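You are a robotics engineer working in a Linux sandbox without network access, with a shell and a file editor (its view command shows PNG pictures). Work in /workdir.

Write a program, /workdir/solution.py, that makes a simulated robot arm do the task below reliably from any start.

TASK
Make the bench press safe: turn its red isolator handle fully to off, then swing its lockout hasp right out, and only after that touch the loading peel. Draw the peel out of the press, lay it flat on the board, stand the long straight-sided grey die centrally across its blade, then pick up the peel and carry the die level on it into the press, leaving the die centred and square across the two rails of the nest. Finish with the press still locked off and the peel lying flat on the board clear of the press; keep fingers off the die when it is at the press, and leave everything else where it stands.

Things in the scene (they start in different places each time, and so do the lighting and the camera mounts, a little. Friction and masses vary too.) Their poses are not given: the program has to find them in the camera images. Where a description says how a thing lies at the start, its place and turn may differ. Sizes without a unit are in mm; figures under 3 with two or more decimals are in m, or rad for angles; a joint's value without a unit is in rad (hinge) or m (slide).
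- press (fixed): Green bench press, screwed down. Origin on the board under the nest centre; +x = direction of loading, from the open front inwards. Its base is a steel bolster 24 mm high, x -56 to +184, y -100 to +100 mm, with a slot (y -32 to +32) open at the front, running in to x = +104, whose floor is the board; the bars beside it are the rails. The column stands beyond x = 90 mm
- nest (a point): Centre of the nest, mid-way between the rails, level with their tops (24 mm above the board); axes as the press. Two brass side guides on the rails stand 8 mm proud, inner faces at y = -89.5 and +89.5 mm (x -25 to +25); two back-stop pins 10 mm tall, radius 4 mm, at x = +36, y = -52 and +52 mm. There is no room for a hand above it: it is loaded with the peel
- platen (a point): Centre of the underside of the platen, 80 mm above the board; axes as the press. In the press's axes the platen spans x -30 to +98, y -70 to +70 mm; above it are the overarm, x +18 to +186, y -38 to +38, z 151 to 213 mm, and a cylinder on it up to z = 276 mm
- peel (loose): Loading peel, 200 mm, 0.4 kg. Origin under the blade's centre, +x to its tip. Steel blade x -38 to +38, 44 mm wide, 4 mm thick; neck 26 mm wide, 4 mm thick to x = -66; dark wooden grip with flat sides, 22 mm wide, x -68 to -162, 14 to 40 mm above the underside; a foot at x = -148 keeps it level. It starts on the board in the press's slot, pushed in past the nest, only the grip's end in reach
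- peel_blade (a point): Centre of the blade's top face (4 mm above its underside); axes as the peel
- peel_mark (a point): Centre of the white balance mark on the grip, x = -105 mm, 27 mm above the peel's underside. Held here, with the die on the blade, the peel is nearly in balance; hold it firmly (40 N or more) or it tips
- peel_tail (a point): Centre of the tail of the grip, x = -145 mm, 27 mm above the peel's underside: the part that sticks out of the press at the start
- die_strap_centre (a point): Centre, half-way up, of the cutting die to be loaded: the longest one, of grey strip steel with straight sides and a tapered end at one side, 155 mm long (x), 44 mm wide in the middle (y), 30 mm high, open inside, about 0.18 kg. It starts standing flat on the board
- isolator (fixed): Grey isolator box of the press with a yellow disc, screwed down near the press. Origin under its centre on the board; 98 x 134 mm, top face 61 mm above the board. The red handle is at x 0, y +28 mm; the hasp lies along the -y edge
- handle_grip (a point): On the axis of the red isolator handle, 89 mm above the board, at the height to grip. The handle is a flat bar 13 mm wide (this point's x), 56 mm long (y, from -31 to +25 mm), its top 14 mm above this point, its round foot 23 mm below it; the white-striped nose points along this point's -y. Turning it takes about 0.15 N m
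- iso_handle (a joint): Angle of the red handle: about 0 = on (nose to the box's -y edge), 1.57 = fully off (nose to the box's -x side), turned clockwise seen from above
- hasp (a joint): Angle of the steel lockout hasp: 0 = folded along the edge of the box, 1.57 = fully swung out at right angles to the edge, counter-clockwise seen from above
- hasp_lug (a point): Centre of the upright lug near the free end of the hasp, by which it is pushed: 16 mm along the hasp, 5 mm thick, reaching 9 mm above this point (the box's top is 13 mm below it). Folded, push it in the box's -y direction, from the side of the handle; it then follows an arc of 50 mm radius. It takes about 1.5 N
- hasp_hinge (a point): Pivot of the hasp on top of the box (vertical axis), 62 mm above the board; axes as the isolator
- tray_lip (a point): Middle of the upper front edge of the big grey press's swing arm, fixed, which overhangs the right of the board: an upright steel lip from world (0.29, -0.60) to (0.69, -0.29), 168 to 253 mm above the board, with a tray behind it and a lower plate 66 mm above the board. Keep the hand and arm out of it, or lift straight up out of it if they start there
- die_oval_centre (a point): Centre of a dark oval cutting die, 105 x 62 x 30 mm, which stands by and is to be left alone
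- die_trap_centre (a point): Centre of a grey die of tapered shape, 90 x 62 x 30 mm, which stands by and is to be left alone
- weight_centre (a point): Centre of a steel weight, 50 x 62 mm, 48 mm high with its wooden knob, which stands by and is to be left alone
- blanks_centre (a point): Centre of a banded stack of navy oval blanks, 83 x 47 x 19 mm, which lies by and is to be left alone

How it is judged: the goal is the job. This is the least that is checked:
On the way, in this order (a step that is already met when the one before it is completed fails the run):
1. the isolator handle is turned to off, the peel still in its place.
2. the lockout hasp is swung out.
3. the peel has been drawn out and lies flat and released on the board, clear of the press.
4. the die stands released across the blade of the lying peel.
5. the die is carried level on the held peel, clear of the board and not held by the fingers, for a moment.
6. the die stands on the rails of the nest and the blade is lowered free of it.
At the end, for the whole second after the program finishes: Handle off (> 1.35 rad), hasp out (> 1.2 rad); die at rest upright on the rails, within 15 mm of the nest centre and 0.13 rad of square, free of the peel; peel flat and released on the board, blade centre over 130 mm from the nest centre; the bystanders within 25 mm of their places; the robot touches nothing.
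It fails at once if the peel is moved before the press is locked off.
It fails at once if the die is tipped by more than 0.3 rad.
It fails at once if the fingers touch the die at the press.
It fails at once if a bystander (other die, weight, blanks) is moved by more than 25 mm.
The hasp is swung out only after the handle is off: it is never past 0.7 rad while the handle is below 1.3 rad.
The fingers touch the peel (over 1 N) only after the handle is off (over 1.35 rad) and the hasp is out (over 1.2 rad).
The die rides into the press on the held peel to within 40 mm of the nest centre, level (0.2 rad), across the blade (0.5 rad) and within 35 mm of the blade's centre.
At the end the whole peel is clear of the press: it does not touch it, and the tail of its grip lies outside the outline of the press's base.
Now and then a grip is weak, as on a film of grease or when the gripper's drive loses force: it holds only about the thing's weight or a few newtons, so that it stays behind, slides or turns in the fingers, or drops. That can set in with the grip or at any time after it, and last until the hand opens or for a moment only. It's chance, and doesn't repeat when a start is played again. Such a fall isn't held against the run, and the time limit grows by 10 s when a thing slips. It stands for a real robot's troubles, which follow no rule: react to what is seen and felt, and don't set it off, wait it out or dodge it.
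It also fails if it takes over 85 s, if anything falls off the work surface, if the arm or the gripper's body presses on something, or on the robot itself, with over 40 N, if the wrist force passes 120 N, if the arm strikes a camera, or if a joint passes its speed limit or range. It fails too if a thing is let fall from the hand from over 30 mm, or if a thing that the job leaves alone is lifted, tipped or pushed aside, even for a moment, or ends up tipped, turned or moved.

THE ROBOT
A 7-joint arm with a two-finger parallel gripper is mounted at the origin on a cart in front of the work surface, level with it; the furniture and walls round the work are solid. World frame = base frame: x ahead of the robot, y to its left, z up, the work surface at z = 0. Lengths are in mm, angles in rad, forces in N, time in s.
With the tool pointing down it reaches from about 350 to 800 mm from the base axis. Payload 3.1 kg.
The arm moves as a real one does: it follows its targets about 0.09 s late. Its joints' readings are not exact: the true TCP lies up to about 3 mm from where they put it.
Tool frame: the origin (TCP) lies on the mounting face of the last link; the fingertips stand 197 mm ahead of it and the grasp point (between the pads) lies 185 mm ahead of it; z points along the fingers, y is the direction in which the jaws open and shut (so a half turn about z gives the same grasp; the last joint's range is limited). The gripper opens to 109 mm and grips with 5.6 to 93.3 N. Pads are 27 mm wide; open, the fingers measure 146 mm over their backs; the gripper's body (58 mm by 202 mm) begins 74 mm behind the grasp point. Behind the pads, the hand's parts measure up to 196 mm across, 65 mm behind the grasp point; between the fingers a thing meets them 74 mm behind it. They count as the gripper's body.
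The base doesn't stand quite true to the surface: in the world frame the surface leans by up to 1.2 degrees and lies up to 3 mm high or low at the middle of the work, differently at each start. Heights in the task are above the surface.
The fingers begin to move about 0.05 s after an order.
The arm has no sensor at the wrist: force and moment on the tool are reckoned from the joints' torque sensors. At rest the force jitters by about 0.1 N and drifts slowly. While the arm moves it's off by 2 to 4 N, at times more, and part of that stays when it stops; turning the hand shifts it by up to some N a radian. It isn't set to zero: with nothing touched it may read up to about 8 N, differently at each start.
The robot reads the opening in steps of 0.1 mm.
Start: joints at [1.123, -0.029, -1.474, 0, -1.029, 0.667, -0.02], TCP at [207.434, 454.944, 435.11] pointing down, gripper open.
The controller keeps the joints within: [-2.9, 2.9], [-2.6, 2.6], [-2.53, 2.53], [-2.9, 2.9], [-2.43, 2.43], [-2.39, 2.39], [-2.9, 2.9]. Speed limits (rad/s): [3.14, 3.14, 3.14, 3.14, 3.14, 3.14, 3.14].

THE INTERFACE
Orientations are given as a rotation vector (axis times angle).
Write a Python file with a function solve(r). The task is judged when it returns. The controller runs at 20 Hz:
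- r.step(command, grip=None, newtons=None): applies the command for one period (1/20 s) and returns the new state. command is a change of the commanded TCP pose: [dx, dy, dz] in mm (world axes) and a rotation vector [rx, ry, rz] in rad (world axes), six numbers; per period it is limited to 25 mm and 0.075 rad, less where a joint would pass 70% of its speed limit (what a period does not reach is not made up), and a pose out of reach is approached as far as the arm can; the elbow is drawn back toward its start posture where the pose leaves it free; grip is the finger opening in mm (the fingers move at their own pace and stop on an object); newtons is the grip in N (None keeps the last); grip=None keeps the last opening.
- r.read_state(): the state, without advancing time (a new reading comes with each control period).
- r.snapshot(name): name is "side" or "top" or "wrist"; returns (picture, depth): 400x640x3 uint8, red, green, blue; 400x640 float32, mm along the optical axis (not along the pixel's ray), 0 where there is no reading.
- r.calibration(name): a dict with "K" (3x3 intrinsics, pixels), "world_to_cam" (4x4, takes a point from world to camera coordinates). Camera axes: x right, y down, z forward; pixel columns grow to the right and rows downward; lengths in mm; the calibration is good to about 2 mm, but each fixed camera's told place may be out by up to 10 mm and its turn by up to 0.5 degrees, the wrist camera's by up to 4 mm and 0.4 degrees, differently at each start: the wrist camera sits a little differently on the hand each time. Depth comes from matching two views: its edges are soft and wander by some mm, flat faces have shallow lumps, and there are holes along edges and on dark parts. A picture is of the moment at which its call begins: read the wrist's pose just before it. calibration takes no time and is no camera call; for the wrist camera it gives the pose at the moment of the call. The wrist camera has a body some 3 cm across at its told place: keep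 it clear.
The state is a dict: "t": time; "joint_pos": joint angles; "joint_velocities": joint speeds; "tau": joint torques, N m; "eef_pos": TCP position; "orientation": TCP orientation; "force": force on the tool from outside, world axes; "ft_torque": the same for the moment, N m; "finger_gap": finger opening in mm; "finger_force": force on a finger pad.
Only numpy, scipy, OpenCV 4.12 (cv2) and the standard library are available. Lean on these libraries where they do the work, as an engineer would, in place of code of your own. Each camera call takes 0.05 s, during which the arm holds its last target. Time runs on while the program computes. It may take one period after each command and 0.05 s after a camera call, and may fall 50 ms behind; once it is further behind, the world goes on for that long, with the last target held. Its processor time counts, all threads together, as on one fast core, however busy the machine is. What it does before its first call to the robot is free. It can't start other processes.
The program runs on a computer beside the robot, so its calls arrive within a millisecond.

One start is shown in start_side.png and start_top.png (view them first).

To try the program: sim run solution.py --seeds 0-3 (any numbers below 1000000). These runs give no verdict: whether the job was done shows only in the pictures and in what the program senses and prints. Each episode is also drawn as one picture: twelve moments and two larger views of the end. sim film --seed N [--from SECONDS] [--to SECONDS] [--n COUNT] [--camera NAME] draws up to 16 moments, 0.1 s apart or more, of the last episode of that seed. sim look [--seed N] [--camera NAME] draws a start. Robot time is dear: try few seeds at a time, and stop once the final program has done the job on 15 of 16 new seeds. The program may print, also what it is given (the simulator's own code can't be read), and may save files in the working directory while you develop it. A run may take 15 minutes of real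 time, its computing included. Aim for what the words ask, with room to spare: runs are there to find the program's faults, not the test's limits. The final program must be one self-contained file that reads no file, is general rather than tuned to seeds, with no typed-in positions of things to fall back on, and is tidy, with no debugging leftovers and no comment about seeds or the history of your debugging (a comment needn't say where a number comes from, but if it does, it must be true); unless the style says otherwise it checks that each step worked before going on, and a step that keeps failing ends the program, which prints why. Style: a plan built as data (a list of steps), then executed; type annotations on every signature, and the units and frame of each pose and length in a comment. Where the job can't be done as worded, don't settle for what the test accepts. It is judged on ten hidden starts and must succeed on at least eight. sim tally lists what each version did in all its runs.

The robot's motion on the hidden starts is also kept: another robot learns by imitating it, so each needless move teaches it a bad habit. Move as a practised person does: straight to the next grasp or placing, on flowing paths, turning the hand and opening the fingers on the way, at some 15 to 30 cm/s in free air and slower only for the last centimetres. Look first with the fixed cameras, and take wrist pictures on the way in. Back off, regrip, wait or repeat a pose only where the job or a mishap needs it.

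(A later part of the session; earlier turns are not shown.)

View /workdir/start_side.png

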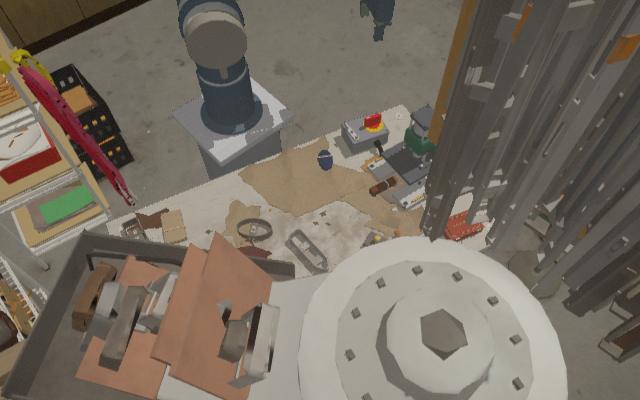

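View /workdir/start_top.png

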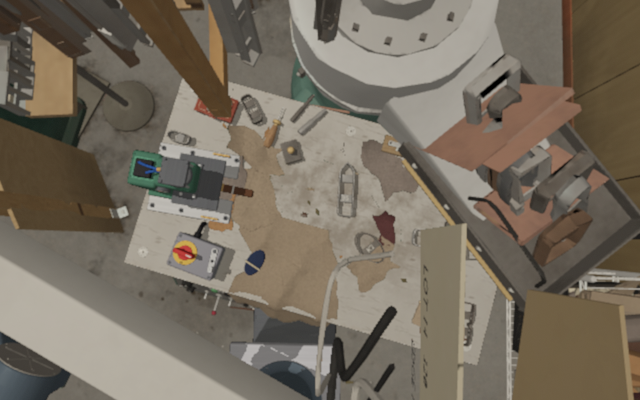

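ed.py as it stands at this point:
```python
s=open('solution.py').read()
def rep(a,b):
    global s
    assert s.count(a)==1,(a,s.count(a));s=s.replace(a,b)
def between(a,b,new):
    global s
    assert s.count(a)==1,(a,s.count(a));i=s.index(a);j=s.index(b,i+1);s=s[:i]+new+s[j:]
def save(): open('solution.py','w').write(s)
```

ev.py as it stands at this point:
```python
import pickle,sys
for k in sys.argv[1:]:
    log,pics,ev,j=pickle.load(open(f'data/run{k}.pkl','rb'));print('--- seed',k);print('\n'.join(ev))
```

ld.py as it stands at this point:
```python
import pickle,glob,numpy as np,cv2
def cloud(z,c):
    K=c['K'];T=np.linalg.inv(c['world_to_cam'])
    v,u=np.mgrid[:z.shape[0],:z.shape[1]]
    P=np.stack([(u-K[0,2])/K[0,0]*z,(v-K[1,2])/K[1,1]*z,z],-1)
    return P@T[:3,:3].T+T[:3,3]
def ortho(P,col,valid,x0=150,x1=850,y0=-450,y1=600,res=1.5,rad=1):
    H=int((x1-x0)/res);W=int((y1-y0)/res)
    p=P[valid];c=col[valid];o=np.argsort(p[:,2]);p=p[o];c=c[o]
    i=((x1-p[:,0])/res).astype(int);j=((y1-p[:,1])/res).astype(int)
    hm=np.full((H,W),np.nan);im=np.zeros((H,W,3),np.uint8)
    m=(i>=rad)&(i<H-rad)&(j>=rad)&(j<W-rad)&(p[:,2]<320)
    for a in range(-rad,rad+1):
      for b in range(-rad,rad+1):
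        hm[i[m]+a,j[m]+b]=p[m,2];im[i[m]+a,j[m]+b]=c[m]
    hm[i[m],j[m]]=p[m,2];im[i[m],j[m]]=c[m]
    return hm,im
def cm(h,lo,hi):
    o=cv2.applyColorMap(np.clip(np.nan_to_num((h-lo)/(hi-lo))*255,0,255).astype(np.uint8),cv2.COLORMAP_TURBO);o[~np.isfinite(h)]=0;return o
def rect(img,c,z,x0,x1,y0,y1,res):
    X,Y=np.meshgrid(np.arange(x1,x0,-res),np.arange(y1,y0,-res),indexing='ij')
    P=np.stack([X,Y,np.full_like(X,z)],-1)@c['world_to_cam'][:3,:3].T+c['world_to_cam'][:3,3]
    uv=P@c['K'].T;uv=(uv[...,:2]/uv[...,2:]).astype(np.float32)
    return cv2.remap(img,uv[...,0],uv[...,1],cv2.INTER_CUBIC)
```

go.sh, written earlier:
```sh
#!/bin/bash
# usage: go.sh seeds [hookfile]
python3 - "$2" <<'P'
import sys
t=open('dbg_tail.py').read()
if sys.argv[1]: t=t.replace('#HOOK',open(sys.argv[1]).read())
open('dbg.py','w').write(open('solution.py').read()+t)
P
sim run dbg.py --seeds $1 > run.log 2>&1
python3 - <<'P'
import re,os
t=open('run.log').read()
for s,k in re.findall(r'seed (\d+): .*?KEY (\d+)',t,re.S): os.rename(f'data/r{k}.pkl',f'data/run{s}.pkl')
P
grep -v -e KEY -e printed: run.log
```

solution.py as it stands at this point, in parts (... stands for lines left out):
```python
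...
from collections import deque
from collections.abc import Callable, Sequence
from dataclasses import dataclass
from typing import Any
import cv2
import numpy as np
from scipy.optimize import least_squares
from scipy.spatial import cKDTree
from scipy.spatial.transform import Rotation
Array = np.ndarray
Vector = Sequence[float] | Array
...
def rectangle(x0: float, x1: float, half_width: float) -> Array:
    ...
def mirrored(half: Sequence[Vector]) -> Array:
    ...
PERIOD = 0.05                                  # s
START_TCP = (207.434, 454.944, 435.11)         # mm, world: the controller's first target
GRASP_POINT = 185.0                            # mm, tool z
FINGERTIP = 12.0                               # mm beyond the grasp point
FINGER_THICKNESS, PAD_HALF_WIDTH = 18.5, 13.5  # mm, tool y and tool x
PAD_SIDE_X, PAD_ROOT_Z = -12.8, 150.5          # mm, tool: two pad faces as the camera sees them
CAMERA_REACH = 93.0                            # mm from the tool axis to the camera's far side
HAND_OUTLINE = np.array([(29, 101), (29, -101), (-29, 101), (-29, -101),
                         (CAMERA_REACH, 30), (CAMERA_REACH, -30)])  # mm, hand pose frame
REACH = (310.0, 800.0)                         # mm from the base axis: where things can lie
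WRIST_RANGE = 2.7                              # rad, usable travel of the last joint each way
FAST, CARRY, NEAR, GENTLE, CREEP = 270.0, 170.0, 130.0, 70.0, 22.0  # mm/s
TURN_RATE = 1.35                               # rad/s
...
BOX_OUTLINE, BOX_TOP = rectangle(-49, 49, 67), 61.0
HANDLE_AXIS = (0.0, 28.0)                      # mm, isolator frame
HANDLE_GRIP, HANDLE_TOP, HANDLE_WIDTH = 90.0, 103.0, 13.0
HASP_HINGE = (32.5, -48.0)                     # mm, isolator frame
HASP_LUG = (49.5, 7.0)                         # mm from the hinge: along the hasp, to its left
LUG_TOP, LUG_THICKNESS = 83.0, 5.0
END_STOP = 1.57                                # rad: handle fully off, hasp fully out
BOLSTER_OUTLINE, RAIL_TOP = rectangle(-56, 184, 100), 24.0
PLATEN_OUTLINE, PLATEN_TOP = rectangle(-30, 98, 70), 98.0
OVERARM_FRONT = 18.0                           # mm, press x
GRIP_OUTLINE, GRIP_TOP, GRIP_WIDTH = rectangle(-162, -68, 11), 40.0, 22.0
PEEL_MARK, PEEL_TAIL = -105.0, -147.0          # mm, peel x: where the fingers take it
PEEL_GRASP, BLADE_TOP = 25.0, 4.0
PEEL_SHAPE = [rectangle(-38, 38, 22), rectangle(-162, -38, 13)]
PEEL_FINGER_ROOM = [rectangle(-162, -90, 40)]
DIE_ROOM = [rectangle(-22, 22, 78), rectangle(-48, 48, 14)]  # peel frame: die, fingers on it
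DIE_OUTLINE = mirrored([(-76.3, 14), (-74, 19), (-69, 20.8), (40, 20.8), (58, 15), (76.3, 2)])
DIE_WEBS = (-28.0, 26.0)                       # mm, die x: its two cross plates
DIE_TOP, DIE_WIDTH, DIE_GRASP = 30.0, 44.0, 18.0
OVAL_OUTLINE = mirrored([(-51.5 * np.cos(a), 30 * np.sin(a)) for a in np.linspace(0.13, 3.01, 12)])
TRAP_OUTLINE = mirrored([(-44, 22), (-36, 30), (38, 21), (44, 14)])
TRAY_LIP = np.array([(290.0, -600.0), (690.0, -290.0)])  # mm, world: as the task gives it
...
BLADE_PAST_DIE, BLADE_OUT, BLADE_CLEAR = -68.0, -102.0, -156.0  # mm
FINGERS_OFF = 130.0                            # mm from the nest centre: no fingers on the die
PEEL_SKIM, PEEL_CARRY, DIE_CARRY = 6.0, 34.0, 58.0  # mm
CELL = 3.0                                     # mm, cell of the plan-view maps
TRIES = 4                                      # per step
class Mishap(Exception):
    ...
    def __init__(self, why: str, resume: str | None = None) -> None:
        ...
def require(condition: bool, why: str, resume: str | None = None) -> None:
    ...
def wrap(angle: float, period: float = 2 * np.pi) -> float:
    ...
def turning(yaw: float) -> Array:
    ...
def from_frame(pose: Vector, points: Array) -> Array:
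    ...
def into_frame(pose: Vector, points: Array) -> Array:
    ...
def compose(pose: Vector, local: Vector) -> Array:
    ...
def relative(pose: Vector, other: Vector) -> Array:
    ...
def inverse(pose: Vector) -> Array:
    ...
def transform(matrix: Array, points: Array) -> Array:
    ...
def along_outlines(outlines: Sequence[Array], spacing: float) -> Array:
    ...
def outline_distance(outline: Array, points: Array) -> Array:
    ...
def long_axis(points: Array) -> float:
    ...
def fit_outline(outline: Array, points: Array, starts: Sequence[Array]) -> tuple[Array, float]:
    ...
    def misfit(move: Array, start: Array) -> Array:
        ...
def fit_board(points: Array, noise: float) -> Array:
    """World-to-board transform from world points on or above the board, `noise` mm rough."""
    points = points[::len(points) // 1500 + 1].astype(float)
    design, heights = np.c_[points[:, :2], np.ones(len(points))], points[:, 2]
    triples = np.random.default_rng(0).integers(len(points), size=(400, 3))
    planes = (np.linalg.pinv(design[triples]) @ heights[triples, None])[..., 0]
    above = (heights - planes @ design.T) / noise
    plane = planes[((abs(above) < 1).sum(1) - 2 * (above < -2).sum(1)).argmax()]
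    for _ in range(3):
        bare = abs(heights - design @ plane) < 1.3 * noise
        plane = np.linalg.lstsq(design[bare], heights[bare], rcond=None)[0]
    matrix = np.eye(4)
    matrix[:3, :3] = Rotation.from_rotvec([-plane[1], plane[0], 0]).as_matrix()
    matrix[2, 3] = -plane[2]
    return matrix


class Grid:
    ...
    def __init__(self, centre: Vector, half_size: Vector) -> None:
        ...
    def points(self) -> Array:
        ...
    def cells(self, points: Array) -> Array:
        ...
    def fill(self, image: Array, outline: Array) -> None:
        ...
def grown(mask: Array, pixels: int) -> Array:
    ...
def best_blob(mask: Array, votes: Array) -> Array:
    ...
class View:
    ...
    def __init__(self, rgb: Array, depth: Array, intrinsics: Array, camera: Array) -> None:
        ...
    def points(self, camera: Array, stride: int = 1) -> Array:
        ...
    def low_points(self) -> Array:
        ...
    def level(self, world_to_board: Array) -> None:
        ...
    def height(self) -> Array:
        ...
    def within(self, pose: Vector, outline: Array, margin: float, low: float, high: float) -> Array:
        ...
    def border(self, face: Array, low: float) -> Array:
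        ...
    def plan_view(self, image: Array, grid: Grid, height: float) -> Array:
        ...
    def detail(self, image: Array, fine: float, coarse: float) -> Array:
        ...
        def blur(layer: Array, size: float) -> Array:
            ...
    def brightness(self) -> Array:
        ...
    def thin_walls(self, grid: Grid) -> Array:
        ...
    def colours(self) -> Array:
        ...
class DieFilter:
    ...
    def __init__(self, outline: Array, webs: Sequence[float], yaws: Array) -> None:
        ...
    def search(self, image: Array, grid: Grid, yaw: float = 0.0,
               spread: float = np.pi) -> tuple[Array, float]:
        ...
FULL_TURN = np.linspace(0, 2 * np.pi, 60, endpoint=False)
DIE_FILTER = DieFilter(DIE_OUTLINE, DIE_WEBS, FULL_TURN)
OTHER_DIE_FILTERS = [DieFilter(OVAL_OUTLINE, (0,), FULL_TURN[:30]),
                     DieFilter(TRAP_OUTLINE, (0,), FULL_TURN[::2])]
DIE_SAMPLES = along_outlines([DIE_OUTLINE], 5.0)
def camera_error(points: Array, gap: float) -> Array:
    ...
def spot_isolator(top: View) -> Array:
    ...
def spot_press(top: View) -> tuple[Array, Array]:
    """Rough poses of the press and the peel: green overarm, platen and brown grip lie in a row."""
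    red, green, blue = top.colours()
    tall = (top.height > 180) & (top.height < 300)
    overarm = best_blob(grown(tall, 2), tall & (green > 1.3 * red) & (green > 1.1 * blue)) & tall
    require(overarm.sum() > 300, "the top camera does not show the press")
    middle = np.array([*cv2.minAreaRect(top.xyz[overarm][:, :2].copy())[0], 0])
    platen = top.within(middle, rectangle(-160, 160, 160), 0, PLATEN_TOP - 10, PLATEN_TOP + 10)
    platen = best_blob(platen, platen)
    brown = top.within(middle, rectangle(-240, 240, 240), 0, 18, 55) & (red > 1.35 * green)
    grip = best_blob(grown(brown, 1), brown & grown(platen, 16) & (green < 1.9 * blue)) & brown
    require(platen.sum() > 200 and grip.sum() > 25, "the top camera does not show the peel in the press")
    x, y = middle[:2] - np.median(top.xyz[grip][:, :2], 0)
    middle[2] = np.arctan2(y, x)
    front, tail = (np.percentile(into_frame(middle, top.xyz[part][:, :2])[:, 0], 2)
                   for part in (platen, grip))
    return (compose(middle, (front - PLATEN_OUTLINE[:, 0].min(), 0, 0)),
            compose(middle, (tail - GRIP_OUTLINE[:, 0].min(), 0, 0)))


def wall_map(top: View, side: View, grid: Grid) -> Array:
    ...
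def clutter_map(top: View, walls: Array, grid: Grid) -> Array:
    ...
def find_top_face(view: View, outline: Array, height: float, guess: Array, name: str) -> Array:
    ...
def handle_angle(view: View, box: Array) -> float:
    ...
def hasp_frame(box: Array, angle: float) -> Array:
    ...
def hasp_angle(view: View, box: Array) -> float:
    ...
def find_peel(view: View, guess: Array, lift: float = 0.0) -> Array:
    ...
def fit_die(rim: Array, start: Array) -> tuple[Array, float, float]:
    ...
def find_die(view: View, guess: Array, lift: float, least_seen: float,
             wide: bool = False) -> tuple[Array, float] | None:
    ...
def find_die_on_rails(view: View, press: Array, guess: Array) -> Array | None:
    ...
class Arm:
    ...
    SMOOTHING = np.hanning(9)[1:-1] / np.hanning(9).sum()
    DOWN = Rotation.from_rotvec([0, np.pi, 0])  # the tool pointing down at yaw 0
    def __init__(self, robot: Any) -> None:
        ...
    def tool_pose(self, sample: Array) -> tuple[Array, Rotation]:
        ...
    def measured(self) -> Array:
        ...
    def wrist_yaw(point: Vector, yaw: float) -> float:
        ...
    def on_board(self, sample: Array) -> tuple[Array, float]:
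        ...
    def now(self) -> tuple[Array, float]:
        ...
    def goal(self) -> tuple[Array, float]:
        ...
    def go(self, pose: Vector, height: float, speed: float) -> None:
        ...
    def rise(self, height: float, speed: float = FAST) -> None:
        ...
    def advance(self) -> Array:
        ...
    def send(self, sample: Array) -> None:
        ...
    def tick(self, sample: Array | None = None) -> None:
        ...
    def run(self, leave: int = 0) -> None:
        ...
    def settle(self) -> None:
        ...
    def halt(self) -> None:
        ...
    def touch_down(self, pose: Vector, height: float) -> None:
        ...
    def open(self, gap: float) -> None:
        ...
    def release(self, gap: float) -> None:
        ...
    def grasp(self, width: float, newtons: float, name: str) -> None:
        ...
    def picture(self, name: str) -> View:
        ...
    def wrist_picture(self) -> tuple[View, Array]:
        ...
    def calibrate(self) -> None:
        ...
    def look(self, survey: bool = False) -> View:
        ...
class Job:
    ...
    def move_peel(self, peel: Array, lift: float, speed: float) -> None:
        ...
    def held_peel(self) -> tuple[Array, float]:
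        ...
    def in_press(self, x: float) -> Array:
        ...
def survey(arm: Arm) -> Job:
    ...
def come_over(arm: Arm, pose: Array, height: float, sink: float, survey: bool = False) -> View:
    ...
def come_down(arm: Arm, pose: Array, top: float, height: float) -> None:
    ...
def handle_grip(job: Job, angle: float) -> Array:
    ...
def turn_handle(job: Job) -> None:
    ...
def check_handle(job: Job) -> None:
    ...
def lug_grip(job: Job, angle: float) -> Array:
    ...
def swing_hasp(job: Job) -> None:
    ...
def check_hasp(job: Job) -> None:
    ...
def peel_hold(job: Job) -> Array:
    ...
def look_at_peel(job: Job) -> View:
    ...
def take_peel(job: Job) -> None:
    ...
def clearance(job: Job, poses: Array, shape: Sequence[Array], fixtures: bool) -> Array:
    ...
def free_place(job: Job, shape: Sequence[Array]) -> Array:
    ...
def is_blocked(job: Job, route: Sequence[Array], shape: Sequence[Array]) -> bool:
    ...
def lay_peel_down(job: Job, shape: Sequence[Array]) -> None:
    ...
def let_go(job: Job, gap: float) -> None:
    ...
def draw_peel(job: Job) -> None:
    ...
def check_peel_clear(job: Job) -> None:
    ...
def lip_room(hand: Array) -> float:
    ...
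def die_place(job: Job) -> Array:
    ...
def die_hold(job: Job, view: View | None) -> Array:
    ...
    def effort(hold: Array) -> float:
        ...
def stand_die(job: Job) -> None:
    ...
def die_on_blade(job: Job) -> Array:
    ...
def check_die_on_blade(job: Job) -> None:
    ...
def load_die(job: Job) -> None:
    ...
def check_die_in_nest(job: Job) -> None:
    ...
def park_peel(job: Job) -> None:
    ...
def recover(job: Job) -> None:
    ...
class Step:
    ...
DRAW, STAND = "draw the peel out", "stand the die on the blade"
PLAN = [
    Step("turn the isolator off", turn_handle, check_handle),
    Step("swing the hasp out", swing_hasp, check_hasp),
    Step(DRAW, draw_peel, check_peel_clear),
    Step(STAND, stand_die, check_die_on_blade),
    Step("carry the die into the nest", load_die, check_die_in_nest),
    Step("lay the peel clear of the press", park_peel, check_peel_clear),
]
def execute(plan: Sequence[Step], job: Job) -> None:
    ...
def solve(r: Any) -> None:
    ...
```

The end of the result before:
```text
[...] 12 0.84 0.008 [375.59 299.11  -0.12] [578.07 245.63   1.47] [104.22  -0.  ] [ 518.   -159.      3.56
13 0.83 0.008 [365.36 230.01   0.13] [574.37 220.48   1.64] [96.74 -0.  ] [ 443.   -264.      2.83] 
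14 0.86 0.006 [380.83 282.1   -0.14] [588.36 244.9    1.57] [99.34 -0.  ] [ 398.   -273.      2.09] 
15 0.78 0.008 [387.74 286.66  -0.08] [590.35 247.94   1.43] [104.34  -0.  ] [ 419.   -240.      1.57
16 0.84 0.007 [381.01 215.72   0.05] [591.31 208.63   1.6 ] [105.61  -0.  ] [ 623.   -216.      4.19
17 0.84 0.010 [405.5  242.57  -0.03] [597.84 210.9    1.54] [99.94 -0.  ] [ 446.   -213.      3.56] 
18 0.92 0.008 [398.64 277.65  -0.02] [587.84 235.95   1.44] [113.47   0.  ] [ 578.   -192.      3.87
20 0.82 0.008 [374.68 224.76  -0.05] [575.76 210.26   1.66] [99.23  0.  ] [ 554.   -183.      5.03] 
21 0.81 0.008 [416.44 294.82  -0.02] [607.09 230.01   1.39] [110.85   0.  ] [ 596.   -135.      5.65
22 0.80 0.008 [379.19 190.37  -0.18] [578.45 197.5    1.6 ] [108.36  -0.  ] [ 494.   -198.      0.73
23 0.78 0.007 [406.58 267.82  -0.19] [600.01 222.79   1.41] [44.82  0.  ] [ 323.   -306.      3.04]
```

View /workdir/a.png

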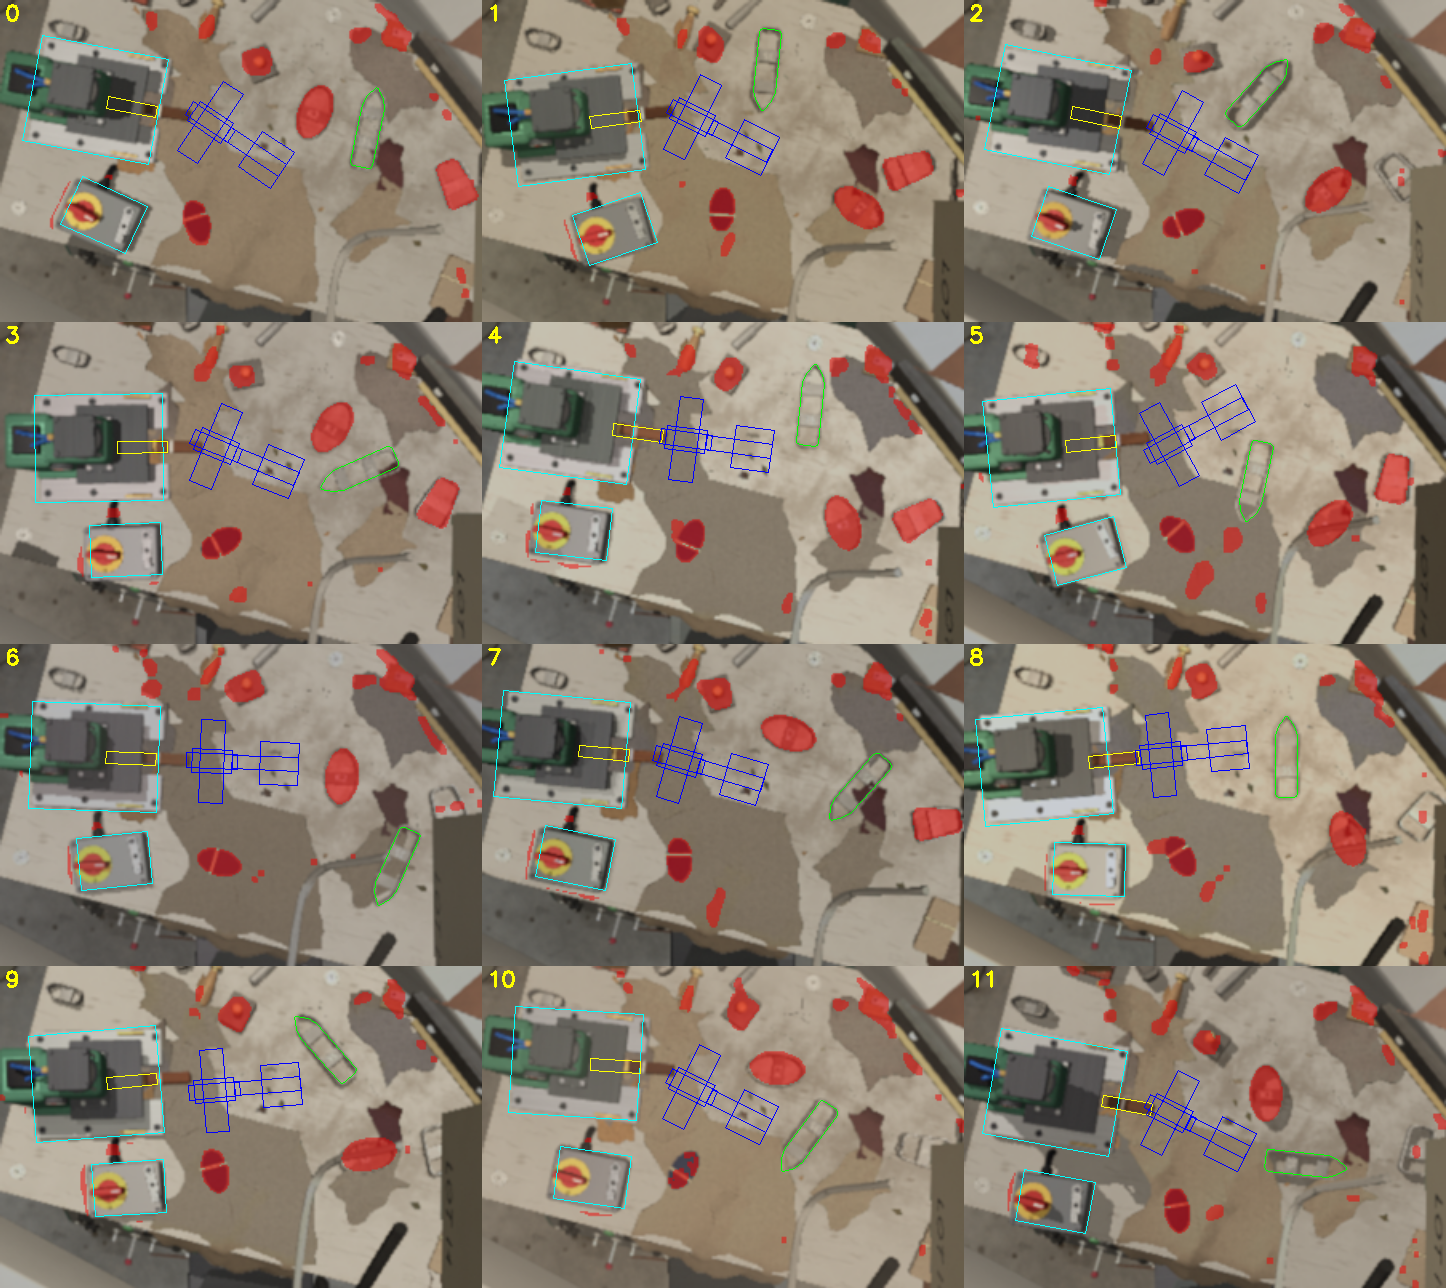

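```bash
cd /workdir; python3 - <<'E'
from ed import *
rep('best_blob(grown(brown, 1), brown & grown(platen, 16) & (green < 1.9 * blue))','best_blob(grown(brown, 2), brown & grown(platen, 16) & (green < 1.9 * blue))')
rep('heights - planes @ design.T','heights - np.einsum("pk,nk->pn", planes, design)')
save()
E
python3 t_wr.py | grep -e look -e 'ms$' | head -12; python3 t_survey.py | cut -c1-80; time ./go.sh 2; python3 ev.py 2
```

```text
   look <solution.View object at 0x7f5414a86d50> 10ms
   box [373.43  239.64   -0.307] 12ms
   handle 0.08224378868732107 2ms
   hasp 0.026804576169409622 2ms
   look <solution.View object at 0x7f5414a86e90> 22ms
   box [372.432 239.468  -0.331] 22ms
   handle 0.07749898355014984 3ms
   hasp the wrist camera does not show the hasp's lug 2ms
   look <solution.View object at 0x7f5438d4f6f0> 33ms
   box [370.02  239.939  -0.33 ] 23ms
   handle 0.0818464772970211 3ms
   hasp 0.03935376292992204 3ms
0 0.61 0.014 [398.61 257.59  -0.43] [603.56 210.62   1.4 ] [46.73 -0.  ] [ 563. 
1 0.58 0.010 [372.9  202.92   0.32] [576.94 214.05   1.71] [42.97 -0.  ] [671.  
2 0.76 0.009 [384.16 245.69  -0.33] [584.73 213.66   1.38] [46.19  0.  ] [ 632. 
3 0.77 0.010 [374.49 216.38   0.04] [566.48 202.68   1.58] [33.58 -0.  ] [ 521. 
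4 0.79 0.008 [411.3  279.51  -0.12] [603.58 223.78   1.43] [50.65 -0.  ] [ 647. 
5 0.80 0.009 [372.38 224.51   0.26] [571.84 223.69   1.67] [44.41  0.  ] [503.  
6 0.79 0.010 [394.62 238.07   0.1 ] [587.47 210.58   1.53] [54.63 -0.  ] [ 383. 
7 0.65 0.006 [401.14 277.61  -0.2 ] [598.73 237.68   1.48] [40.8  0. ] [ 530.   
8 0.58 0.008 [379.76 217.38  -0.03] [578.25 237.66   1.67] [47.76 -0.  ] [ 590. 
9 0.68 0.008 [385.34 210.31   0.06] [584.72 207.84   1.64] [50.07 -0.  ] [ 650. 
10 0.58 0.008 [405.72 245.61  -0.14] [615.1  212.66   1.5 ] [47.54  0.  ] [ 479.
11 0.62 0.008 [360.4  281.29  -0.18] [554.08 219.14   1.39] [40.98  0.  ] [ 431.
12 0.65 0.008 [375.59 299.11  -0.12] [577.75 245.79   1.46] [43.81  0.  ] [ 518.
13 0.68 0.008 [365.36 230.01   0.13] [574.9  220.62   1.65] [34.65 -0.  ] [ 443.
14 0.79 0.010 [380.83 282.1   -0.14] [586.92 244.61   1.55] [47.28 -0.  ] [ 398.
15 0.83 0.010 [387.74 286.66  -0.08] [590.93 247.59   1.43] [44.68  0.  ] [ 419.
16 0.72 0.011 [381.01 215.72   0.05] [589.44 209.41   1.58] [44.48 -0.  ] [ 623.
17 0.69 0.008 [405.5  242.57  -0.03] [597.84 210.9    1.54] [38.67  0.  ] [ 446.
18 0.57 0.007 [398.64 277.65  -0.02] [588.46 235.53   1.44] [53.82  0.  ] [ 578.
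20 0.57 0.006 [374.68 224.76  -0.05] [575.43 210.06   1.65] [41. -0.] [ 554.   -
21 0.57 0.011 [416.44 294.82  -0.02] [608.18 229.91   1.41] [51.88  0.  ] [ 596.
22 0.80 0.010 [379.19 190.37  -0.18] [579.67 198.01   1.61] [54.52  0.  ] [ 494.
23 0.79 0.011 [406.58 267.82  -0.19] [600.01 222.79   1.41] [44.82  0.  ] [ 323.
seed 2: ran (18.04 s, 0.54 s of it while the program computed)
  peaks (forces smoothed over 0.04 s; joint_speed as a share of its limit): {'wrist_N': 10.08, 'joint_speed': 0.44}
    4.7 s, turn the isolator off: the wrist camera does not show the handle
    9.0 s, turn the isolator off: the wrist camera does not show the hasp's lug
    12.0 s, turn the isolator off: the handle stands at 0.26 rad
    16.0 s, turn the isolator off: the wrist camera does not show the hasp's lug
    Stopped: could not turn the isolator off: the wrist camera does not show the hasp's lug
seed 2 drawn, picture: /workdir/pics/film_26_2.png
1 run
--- seed 2
survey ([383.0 246.2 -0.373], [581.3 216.8 1.410], [588.5 261.3 1.410], [632.0 -102.0 5.655], [2.801 -1.101 0.845])
0.00 == turn_handle
1.74 find_top_face [373.9 239.9 -0.314]
1.74 handle_angle 0.110
4.49 == check_handle
4.74 handle_angle !! the wrist camera does not show the handle
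4.94 == turn_handle
6.19 find_top_face [370.2 241.0 -0.313]
6.19 handle_angle 1.604
8.74 == check_handle
8.99 handle_angle 2.267
8.99 find_top_face [370.7 240.9 -0.325]
8.99 hasp_angle !! the wrist camera does not show the hasp's lug
9.19 == turn_handle
9.79 find_top_face [369.7 239.8 -0.314]
9.79 handle_angle 1.588
11.79 == check_handle
12.04 handle_angle 0.265
12.24 == turn_handle
13.34 find_top_face [370.7 240.8 -0.313]
13.34 handle_angle 1.614
15.79 == check_handle
16.04 handle_angle 1.624
16.04 find_top_face [370.5 240.7 -0.325]
16.04 hasp_angle !! the wrist camera does not show the hasp's lug

real	1m6.896s
user	0m0.088s
sys	0m0.021s
```

```bash
cd /workdir; cat > pv.py <<'E'
import sys
from ld import *
log,pics,ev,j=pickle.load(open(f'data/run{sys.argv[1]}.pkl','rb'))
W=[p for p in pics if p[0]=='wrist'][1:]
idx=[int(a) for a in sys.argv[2:]] or range(len(W))
l=[]
for i in idx:
    n,p,z,c,s,B=W[i];P=cloud(z,c);h=P@B[2,:3]+B[2,3];h[z==0]=np.nan
    im=p[:300,:,::-1].copy();cv2.putText(im,f'{i} t={s["t"]:.2f}',(5,20),0,.6,(0,255,255),2)
    l.append(np.hstack([im,cm(h,-5,110)[:300]]) if len(sys.argv)>2 else im)
if len(sys.argv)>2: cv2.imwrite('a.png',np.vstack(l))
else:
    while len(l)%3:l.append(l[0]*0)
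    cv2.imwrite('a.png',np.vstack([np.hstack(l[i:i+3]) for i in range(0,len(l),3)]))
E
cat > tr.py <<'E'
import sys,pickle,numpy as np
from scipy.spatial.transform import Rotation as R
np.set_printoptions(precision=1,suppress=True,linewidth=200)
log,pics,ev,j=pickle.load(open(f'data/run{sys.argv[1]}.pkl','rb'));B=pics[-1][5]
for c,g,n,s,sent in log:
    if float(sys.argv[2])<=s['t']<=float(sys.argv[3]):
        M=R.from_rotvec(s['orientation']).as_matrix();p=s['eef_pos']+185*M[:,2]
        print(f"{s['t']:.2f}",B[:3,:3]@p+B[:3,3],f'{np.arctan2(-M[1,0],-M[0,0]):.3f} lag',sent[:3]-p,f'{sent[3]:.3f}','F',s['force'],'M',np.array2string(s['ft_torque'],precision=2),f"gap {s['finger_gap']:.1f} ff {s['finger_force']:.1f}")
E
python3 pv.py 2 0 1 2 3; python3 tr.py 2 0 5
```

View /workdir/a.png

```text
0.69 [204.5 451.2 236. ] 1.143 lag [ 3.6  6.1 10. ] 1.143 F [ 1.5 -0.4 -4.8] M [-0.18 -0.22 -0.04] gap 109.4 ff 0.0
0.74 [204.5 451.2 236. ] 1.144 lag [ 4.   5.8 10. ] 1.143 F [ 1.1 -0.9 -4.8] M [-0.16 -0.21  0.  ] gap 105.0 ff 0.0
0.79 [204.9 451.1 236.2] 1.146 lag [5.1 4.4 9.1] 1.144 F [-0.3 -0.9 -5.3] M [-0.14 -0.12  0.03] gap 96.9 ff 0.0
0.84 [207.4 450.8 236.9] 1.148 lag [6.  1.3 6.9] 1.145 F [-2.7 -0.7 -4.2] M [-0.   -0.15  0.16] gap 87.5 ff 0.0
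0.89 [212.4 448.8 237.4] 1.151 lag [ 6.9 -2.4  3.9] 1.146 F [-1.2  1.4 -3.7] M [ 0.   -0.14  0.01] gap 77.7 ff 0.0
0.94 [219.3 443.6 236.5] 1.153 lag [ 7.8 -4.9  1.4] 1.149 F [-1.6  0.3 -2.9] M [ 0.02 -0.15  0.09] gap 67.6 ff 0.0
0.99 [227.5 435.8 233.9] 1.154 lag [ 8.5 -5.9  0.2] 1.151 F [-0.4 -1.9 -3.4] M [ 0.02 -0.19  0.18] gap 57.6 ff 0.0
1.04 [236.5 426.3 230. ] 1.155 lag [ 8.8 -5.6  0.2] 1.154 F [-0.3 -2.2 -4.2] M [-0.08 -0.22  0.15] gap 49.1 ff 0.0
1.09 [245.8 416.5 225.9] 1.157 lag [ 8.8 -5.   0.4] 1.157 F [-1.2 -0.7 -4.6] M [-0.2  -0.28  0.06] gap 45.8 ff 0.0
1.14 [255.3 407.  221.9] 1.158 lag [ 8.6 -4.7  0.4] 1.160 F [-0.8 -1.3 -4.9] M [-0.2  -0.32  0.08] gap 44.6 ff 0.0
1.19 [264.7 397.8 218.1] 1.161 lag [ 8.4 -4.6  0.3] 1.162 F [-0.2 -1.1 -3. ] M [-0.12 -0.18  0.06] gap 44.2 ff 0.0
1.24 [274.1 388.7 214.2] 1.163 lag [ 8.3 -4.7  0.2] 1.165 F [ 1.1  0.5 -4.7] M [-0.23 -0.24 -0.08] gap 44.0 ff 0.0
1.29 [283.3 379.5 210.3] 1.166 lag [ 8.3 -4.7  0.1] 1.168 F [-0.2 -1.4 -4.9] M [-0.16 -0.29  0.08] gap 44.0 ff 0.0
1.34 [292.5 370.3 206.4] 1.168 lag [ 8.4 -4.6  0.1] 1.171 F [ 0.6 -1.2 -5.1] M [-0.15 -0.29  0.06] gap 44.0 ff 0.0
1.39 [301.5 360.9 202.4] 1.171 lag [ 8.7 -4.4  0.1] 1.173 F [-0.3 -0.1 -4.3] M [-0.18 -0.26  0.  ] gap 44.0 ff 0.0
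1.44 [310.4 351.4 198.4] 1.174 lag [ 9.1 -4.1  0.2] 1.176 F [-0.2 -1.1 -5. ] M [-0.2  -0.27  0.05] gap 44.0 ff 0.0
1.49 [319.5 342.3 194.5] 1.176 lag [ 9.2 -4.1  0.2] 1.179 F [-0.6 -1.4 -5. ] M [-0.12 -0.3   0.12] gap 44.0 ff 0.0
1.54 [328.8 333.2 190.9] 1.179 lag [ 9.3 -4.2 -0.1] 1.182 F [-0.9 -2.6 -4.6] M [-0.12 -0.26  0.17] gap 44.0 ff 0.0
1.59 [338.3 324.3 187.5] 1.182 lag [ 9.1 -4.5 -0.7] 1.185 F [-0.3 -1.3 -4.6] M [-0.15 -0.3   0.09] gap 44.0 ff 0.0
1.64 [347.7 315.4 183.8] 1.185 lag [ 8.9 -4.8 -0.9] 1.187 F [ 0.3 -2.4 -4. ] M [-0.07 -0.24  0.17] gap 44.0 ff 0.0
1.69 [356.8 306.2 179.8] 1.187 lag [ 9.1 -4.8 -0.9] 1.190 F [-1.1 -1.  -4.5] M [-0.15 -0.3   0.09] gap 44.0 ff 0.0
1.74 [365.9 297.1 175.8] 1.190 lag [ 8.9 -4.5 -0.9] 1.193 F [-0.7 -2.4 -5. ] M [-0.17 -0.29  0.14] gap 44.0 ff 0.0
1.84 [383.4 279.4 166.1] 1.187 lag [2.1 2.6 2. ] 1.196 F [ 5.8 -5.5 -7. ] M [-0.65 -0.84  0.03] gap 44.0 ff 0.0
1.89 [385.6 275.9 162. ] 1.192 lag [ 6.1 -0.2 -2. ] 1.197 F [-3.7  0.6 -3.3] M [-0.07  0.12  0.02] gap 44.0 ff 0.0
1.94 [391.  273.  157.1] 1.190 lag [ 1.8  0.8 -3. ] 1.196 F [ 2.1 -1.5 -3.1] M [-0.24 -0.52  0.05] gap 44.0 ff 0.0
1.99 [392.8 271.1 150.6] 1.187 lag [-0.7  1.7 -2.4] 1.191 F [ 3.  -1.6 -4.4] M [-0.27 -0.54  0.01] gap 44.0 ff 0.0
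2.04 [390.  270.4 144.1] 1.185 lag [ 0.2  1.2 -1.6] 1.183 F [-0.  -3.  -5.7] M [-0.04 -0.28  0.24] gap 44.0 ff 0.0
2.09 [387.4 269.3 138.1] 1.178 lag [ 0.5  0.9 -0.9] 1.173 F [-1.4 -1.9 -5.6] M [-0.12 -0.38  0.19] gap 44.0 ff 0.0
2.14 [384.9 268.  132.8] 1.169 lag [ 0.7  0.8 -0.8] 1.162 F [-0.2 -1.6 -4.7] M [-0.18 -0.26  0.08] gap 44.0 ff 0.0
2.19 [382.5 267.1 128. ] 1.162 lag [ 1.3  0.5 -1.4] 1.154 F [-2.1 -1.4 -2.3] M [-0.1  -0.08  0.13] gap 44.0 ff 0.0
2.24 [381.3 266.5 123.2] 1.156 lag [ 1.5  0.4 -2.4] 1.150 F [-2.8  0.3 -3.7] M [-0.26 -0.21  0.02] gap 44.0 ff 0.0
2.29 [381.  266.5 118.2] 1.152 lag [ 1.3  0.2 -3.3] 1.148 F [-0.8 -1.  -3.5] M [-0.18 -0.16  0.06] gap 44.0 ff 0.0
2.34 [381.3 266.8 113.1] 1.150 lag [ 1.  -0.2 -4.3] 1.147 F [-0.7 -2.  -4.3] M [-0.17 -0.21  0.12] gap 44.0 ff 0.0
2.39 [382.  267.3 107.6] 1.149 lag [ 0.3 -0.6 -4.8] 1.147 F [ 1.6 -2.2 -3.6] M [-0.09 -0.18  0.09] gap 44.0 ff 0.0
2.44 [382.2 267.3 101.7] 1.149 lag [ 0.1 -0.6 -4. ] 1.147 F [-0.5 -1.1 -6.8] M [-0.21 -0.48  0.11] gap 44.0 ff 0.0
2.49 [381.4 266.7  96.1] 1.148 lag [ 0.8 -0.1 -2.3] 1.147 F [ 0.1 -0.8 -7.1] M [-0.24 -0.35  0.05] gap 44.0 ff 0.0
2.54 [380.6 266.   91.9] 1.148 lag [ 1.7  0.6 -0.4] 1.147 F [-0.8 -0.8 -7.7] M [-0.29 -0.35  0.04] gap 44.0 ff 0.0
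2.59 [380.4 265.8  89.7] 1.148 lag [1.9 0.8 0.8] 1.147 F [-0.9 -1.1 -5.5] M [-0.21 -0.21  0.07] gap 44.0 ff 0.0
2.64 [381.  266.   89.3] 1.147 lag [1.3 0.6 1. ] 1.147 F [ 0.4 -2.4 -5.2] M [-0.15 -0.19  0.12] gap 39.6 ff 0.0
2.69 [382.  266.6  89.9] 1.147 lag [0.3 0.  0.4] 1.147 F [-0.1 -2.2 -2.3] M [-0.05 -0.14  0.15] gap 31.5 ff 0.0
2.74 [382.6 266.9  90.1] 1.147 lag [-0.3 -0.3  0.2] 1.147 F [ 2.1 -1.6 -2.2] M [-0.03 -0.14  0.06] gap 22.1 ff 0.0
2.79 [380.7 267.5  89.8] 1.146 lag [ 1.6 -0.9  0.4] 1.147 F [-11.5   5.5   5.1] M [0.7  0.29 0.1 ] gap 12.9 ff 23.2
2.84 [380.8 267.5  89.9] 1.147 lag [ 1.5 -0.9  0.4] 1.147 F [-4.5 -0.   0.4] M [0.56 0.81 0.14] gap 12.9 ff 22.0
2.89 [380.8 267.5  89.9] 1.147 lag [ 1.5 -0.9  0.4] 1.147 F [-5.1  0.9 -0.6] M [0.48 0.86 0.16] gap 12.9 ff 22.0
2.94 [380.8 267.5  89.9] 1.146 lag [ 1.5 -0.9  0.4] 1.145 F [-5.   1.1 -3.2] M [0.52 0.81 0.28] gap 12.9 ff 22.0
2.99 [380.8 267.5  89.9] 1.139 lag [ 1.5 -0.9  0.4] 1.134 F [-4.   0.7 -4.3] M [0.45 0.78 0.28] gap 12.9 ff 22.0
3.04 [380.8 267.5  89.9] 1.122 lag [ 1.5 -0.9  0.4] 1.110 F [-5.5  0.2 -3.5] M [0.63 0.89 0.41] gap 12.9 ff 22.0
3.09 [380.8 267.5  89.9] 1.091 lag [ 1.5 -0.9  0.4] 1.069 F [-4.8  0.5 -3.8] M [0.55 0.89 0.35] gap 12.9 ff 22.0
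3.14 [380.7 267.6  89.9] 1.047 lag [ 1.5 -1.   0.4] 1.014 F [-3.9  2.3 -4. ] M [0.54 1.02 0.19] gap 12.9 ff 22.0
3.19 [380.7 267.6  89.9] 0.992 lag [ 1.6 -1.   0.4] 0.951 F [-5.8  0.6 -3.2] M [0.65 1.02 0.38] gap 12.9 ff 22.0
3.24 [380.6 267.6  89.9] 0.931 lag [ 1.6 -1.   0.4] 0.886 F [-5.   1.8 -3. ] M [0.71 1.17 0.25] gap 12.9 ff 22.0
3.29 [380.6 267.7  89.9] 0.868 lag [ 1.7 -1.1  0.4] 0.821 F [-4.8  1.7 -2.8] M [0.75 1.26 0.26] gap 12.9 ff 22.0
3.34 [380.5 267.7  89.9] 0.803 lag [ 1.8 -1.1  0.4] 0.756 F [-4.7  2.4 -2.7] M [0.78 1.33 0.21] gap 12.9 ff 22.0
3.39 [380.5 267.8  89.9] 0.738 lag [ 1.8 -1.2  0.4] 0.691 F [-4.4  1.6 -3.7] M [0.79 1.28 0.22] gap 12.9 ff 22.0
3.44 [380.4 267.8  89.9] 0.673 lag [ 1.8 -1.2  0.4] 0.625 F [-8.   1.8 -4. ] M [0.79 1.16 0.44] gap 12.9 ff 22.0
3.49 [380.4 267.9  89.9] 0.608 lag [ 1.9 -1.3  0.4] 0.560 F [-7.3  0.8 -2. ] M [1.03 1.34 0.41] gap 12.9 ff 22.0
3.54 [380.4 267.9  89.9] 0.543 lag [ 1.9 -1.3  0.4] 0.495 F [-7.2  2.7 -3.4] M [0.93 1.34 0.35] gap 12.9 ff 22.0
3.59 [380.3 268.   89.9] 0.477 lag [ 2.  -1.4  0.4] 0.430 F [-5.   1.5 -2.1] M [1.15 1.51 0.21] gap 12.9 ff 22.0
3.64 [380.3 268.   89.9] 0.412 lag [ 2.  -1.4  0.4] 0.364 F [-8.1  3.2 -3.2] M [1.06 1.39 0.38] gap 12.9 ff 22.0
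3.69 [380.3 268.1  89.9] 0.347 lag [ 2.  -1.5  0.4] 0.299 F [-7.1  3.  -3.8] M [1.11 1.47 0.29] gap 12.9 ff 22.0
3.74 [380.3 268.2  89.9] 0.282 lag [ 2.  -1.6  0.4] 0.234 F [-9.1  4.2 -3.3] M [1.14 1.43 0.42] gap 12.9 ff 22.0
3.79 [380.2 268.2  89.9] 0.217 lag [ 2.  -1.6  0.4] 0.169 F [-8.   3.  -3.2] M [1.28 1.51 0.35] gap 12.9 ff 22.0
3.84 [380.2 268.3  89.9] 0.151 lag [ 2.1 -1.7  0.4] 0.103 F [-8.4  4.9 -3.8] M [1.21 1.52 0.34] gap 12.9 ff 22.0
3.89 [380.2 268.4  89.9] 0.086 lag [ 2.1 -1.8  0.4] 0.038 F [-8.   3.6 -5. ] M [1.26 1.56 0.31] gap 12.9 ff 22.0
3.94 [380.2 268.4  89.9] 0.021 lag [ 2.1 -1.8  0.4] -0.027 F [-8.4  4.7 -5.4] M [1.24 1.56 0.35] gap 12.9 ff 22.0
3.99 [380.2 268.5  89.9] -0.044 lag [ 2.1 -1.9  0.4] -0.092 F [-8.   4.4 -4.6] M [1.39 1.62 0.29] gap 12.9 ff 22.0
4.04 [380.2 268.6  89.9] -0.109 lag [ 2.1 -2.   0.4] -0.157 F [-6.8  3.4 -4.6] M [1.47 1.73 0.16] gap 12.9 ff 22.0
4.09 [380.2 268.6  89.9] -0.173 lag [ 2.1 -2.   0.4] -0.220 F [-8.1  4.5 -4. ] M [1.51 1.69 0.25] gap 12.9 ff 22.0
4.14 [380.2 268.7  89.9] -0.231 lag [ 2.  -2.1  0.4] -0.275 F [-9.4  3.5 -4.9] M [1.55 1.68 0.28] gap 12.9 ff 22.0
4.19 [380.3 268.7  89.9] -0.278 lag [ 2.  -2.1  0.4] -0.316 F [-10.1   5.6  -4.1] M [1.56 1.64 0.37] gap 12.9 ff 22.0
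4.24 [380.3 268.8  89.9] -0.313 lag [ 2.  -2.2  0.4] -0.340 F [-9.5  6.  -4.6] M [1.55 1.68 0.33] gap 12.9 ff 22.0
4.29 [380.3 268.8  89.9] -0.330 lag [ 2.  -2.2  0.4] -0.351 F [-7.9  5.3 -5.4] M [1.46 1.74 0.55] gap 13.0 ff 22.1
4.34 [380.3 268.8  89.9] -0.339 lag [ 2.  -2.2  0.4] -0.353 F [-6.6  5.2 -5.3] M [1.44 1.77 0.62] gap 13.1 ff 22.2
4.39 [380.3 268.8  89.9] -0.343 lag [ 2.  -2.2  0.4] -0.353 F [-5.9  5.1 -4.6] M [1.48 1.79 0.62] gap 13.1 ff 22.4
4.44 [382.2 267.7  90.1] -0.353 lag [ 0.1 -1.1  0.1] -0.353 F [-0.8 -1.4 -3.5] M [-0.34 -0.06  0.12] gap 17.6 ff 0.0
4.49 [383.4 267.3  90.5] -0.354 lag [-1.1 -0.7 -0.3] -0.353 F [ 0.2 -1.5 -4.6] M [-0.47 -0.02  0.08] gap 24.8 ff 0.0
4.54 [382.9 267.6  90.5] -0.353 lag [-0.6 -1.  -0.2] -0.353 F [-3.1 -0.6 -2.6] M [-0.12  0.07  0.14] gap 28.2 ff 0.0
4.59 [382.8 267.   90.4] -0.354 lag [-0.6 -0.4  0.2] -0.353 F [-2.  -1.3 -3.2] M [-0.28 -0.    0.12] gap 29.4 ff 0.0
4.64 [382.6 267.1  90.7] -0.354 lag [-0.3 -0.5  1. ] -0.353 F [-1.6 -1.3 -3.6] M [-0.21  0.06  0.06] gap 29.8 ff 0.0
4.69 [381.9 266.8  91.7] -0.354 lag [ 0.4 -0.3  2.8] -0.353 F [-2.  -2.2 -3.9] M [-0.08  0.01  0.06] gap 29.9 ff 0.0
4.74 [380.7 265.8  94.3] -0.354 lag [1.5 0.8 5. ] -0.353 F [-0.9 -1.5 -6.7] M [-0.35  0.11  0.04] gap 30.0 ff 0.0
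4.84 [381.7 266.3 107.6] -0.353 lag [0.6 0.3 1.5] -0.353 F [-6.1 -4.3 -0.8] M [-0.45  0.42  0.11] gap 30.0 ff 0.0
4.89 [388.8 270.4 110.3] -0.354 lag [ -8.1  -4.5 -15.6] -0.354 F [ 1.1 -0.4  2.7] M [-0.05 -0.33  0.11] gap 30.0 ff 0.0
4.94 [388.2 270.1 103.9] -0.355 lag [-7.4 -4.3 -7. ] -0.354 F [ 3.8 -0.  -3.9] M [ 0.27 -0.53 -0.  ] gap 30.0 ff 0.0
4.99 [378.7 264.1  98.1] -0.354 lag [2.  1.6 4. ] -0.354 F [ -6.1  -2.9 -11.8] M [-0.64  0.49  0.15] gap 30.0 ff 0.0
```

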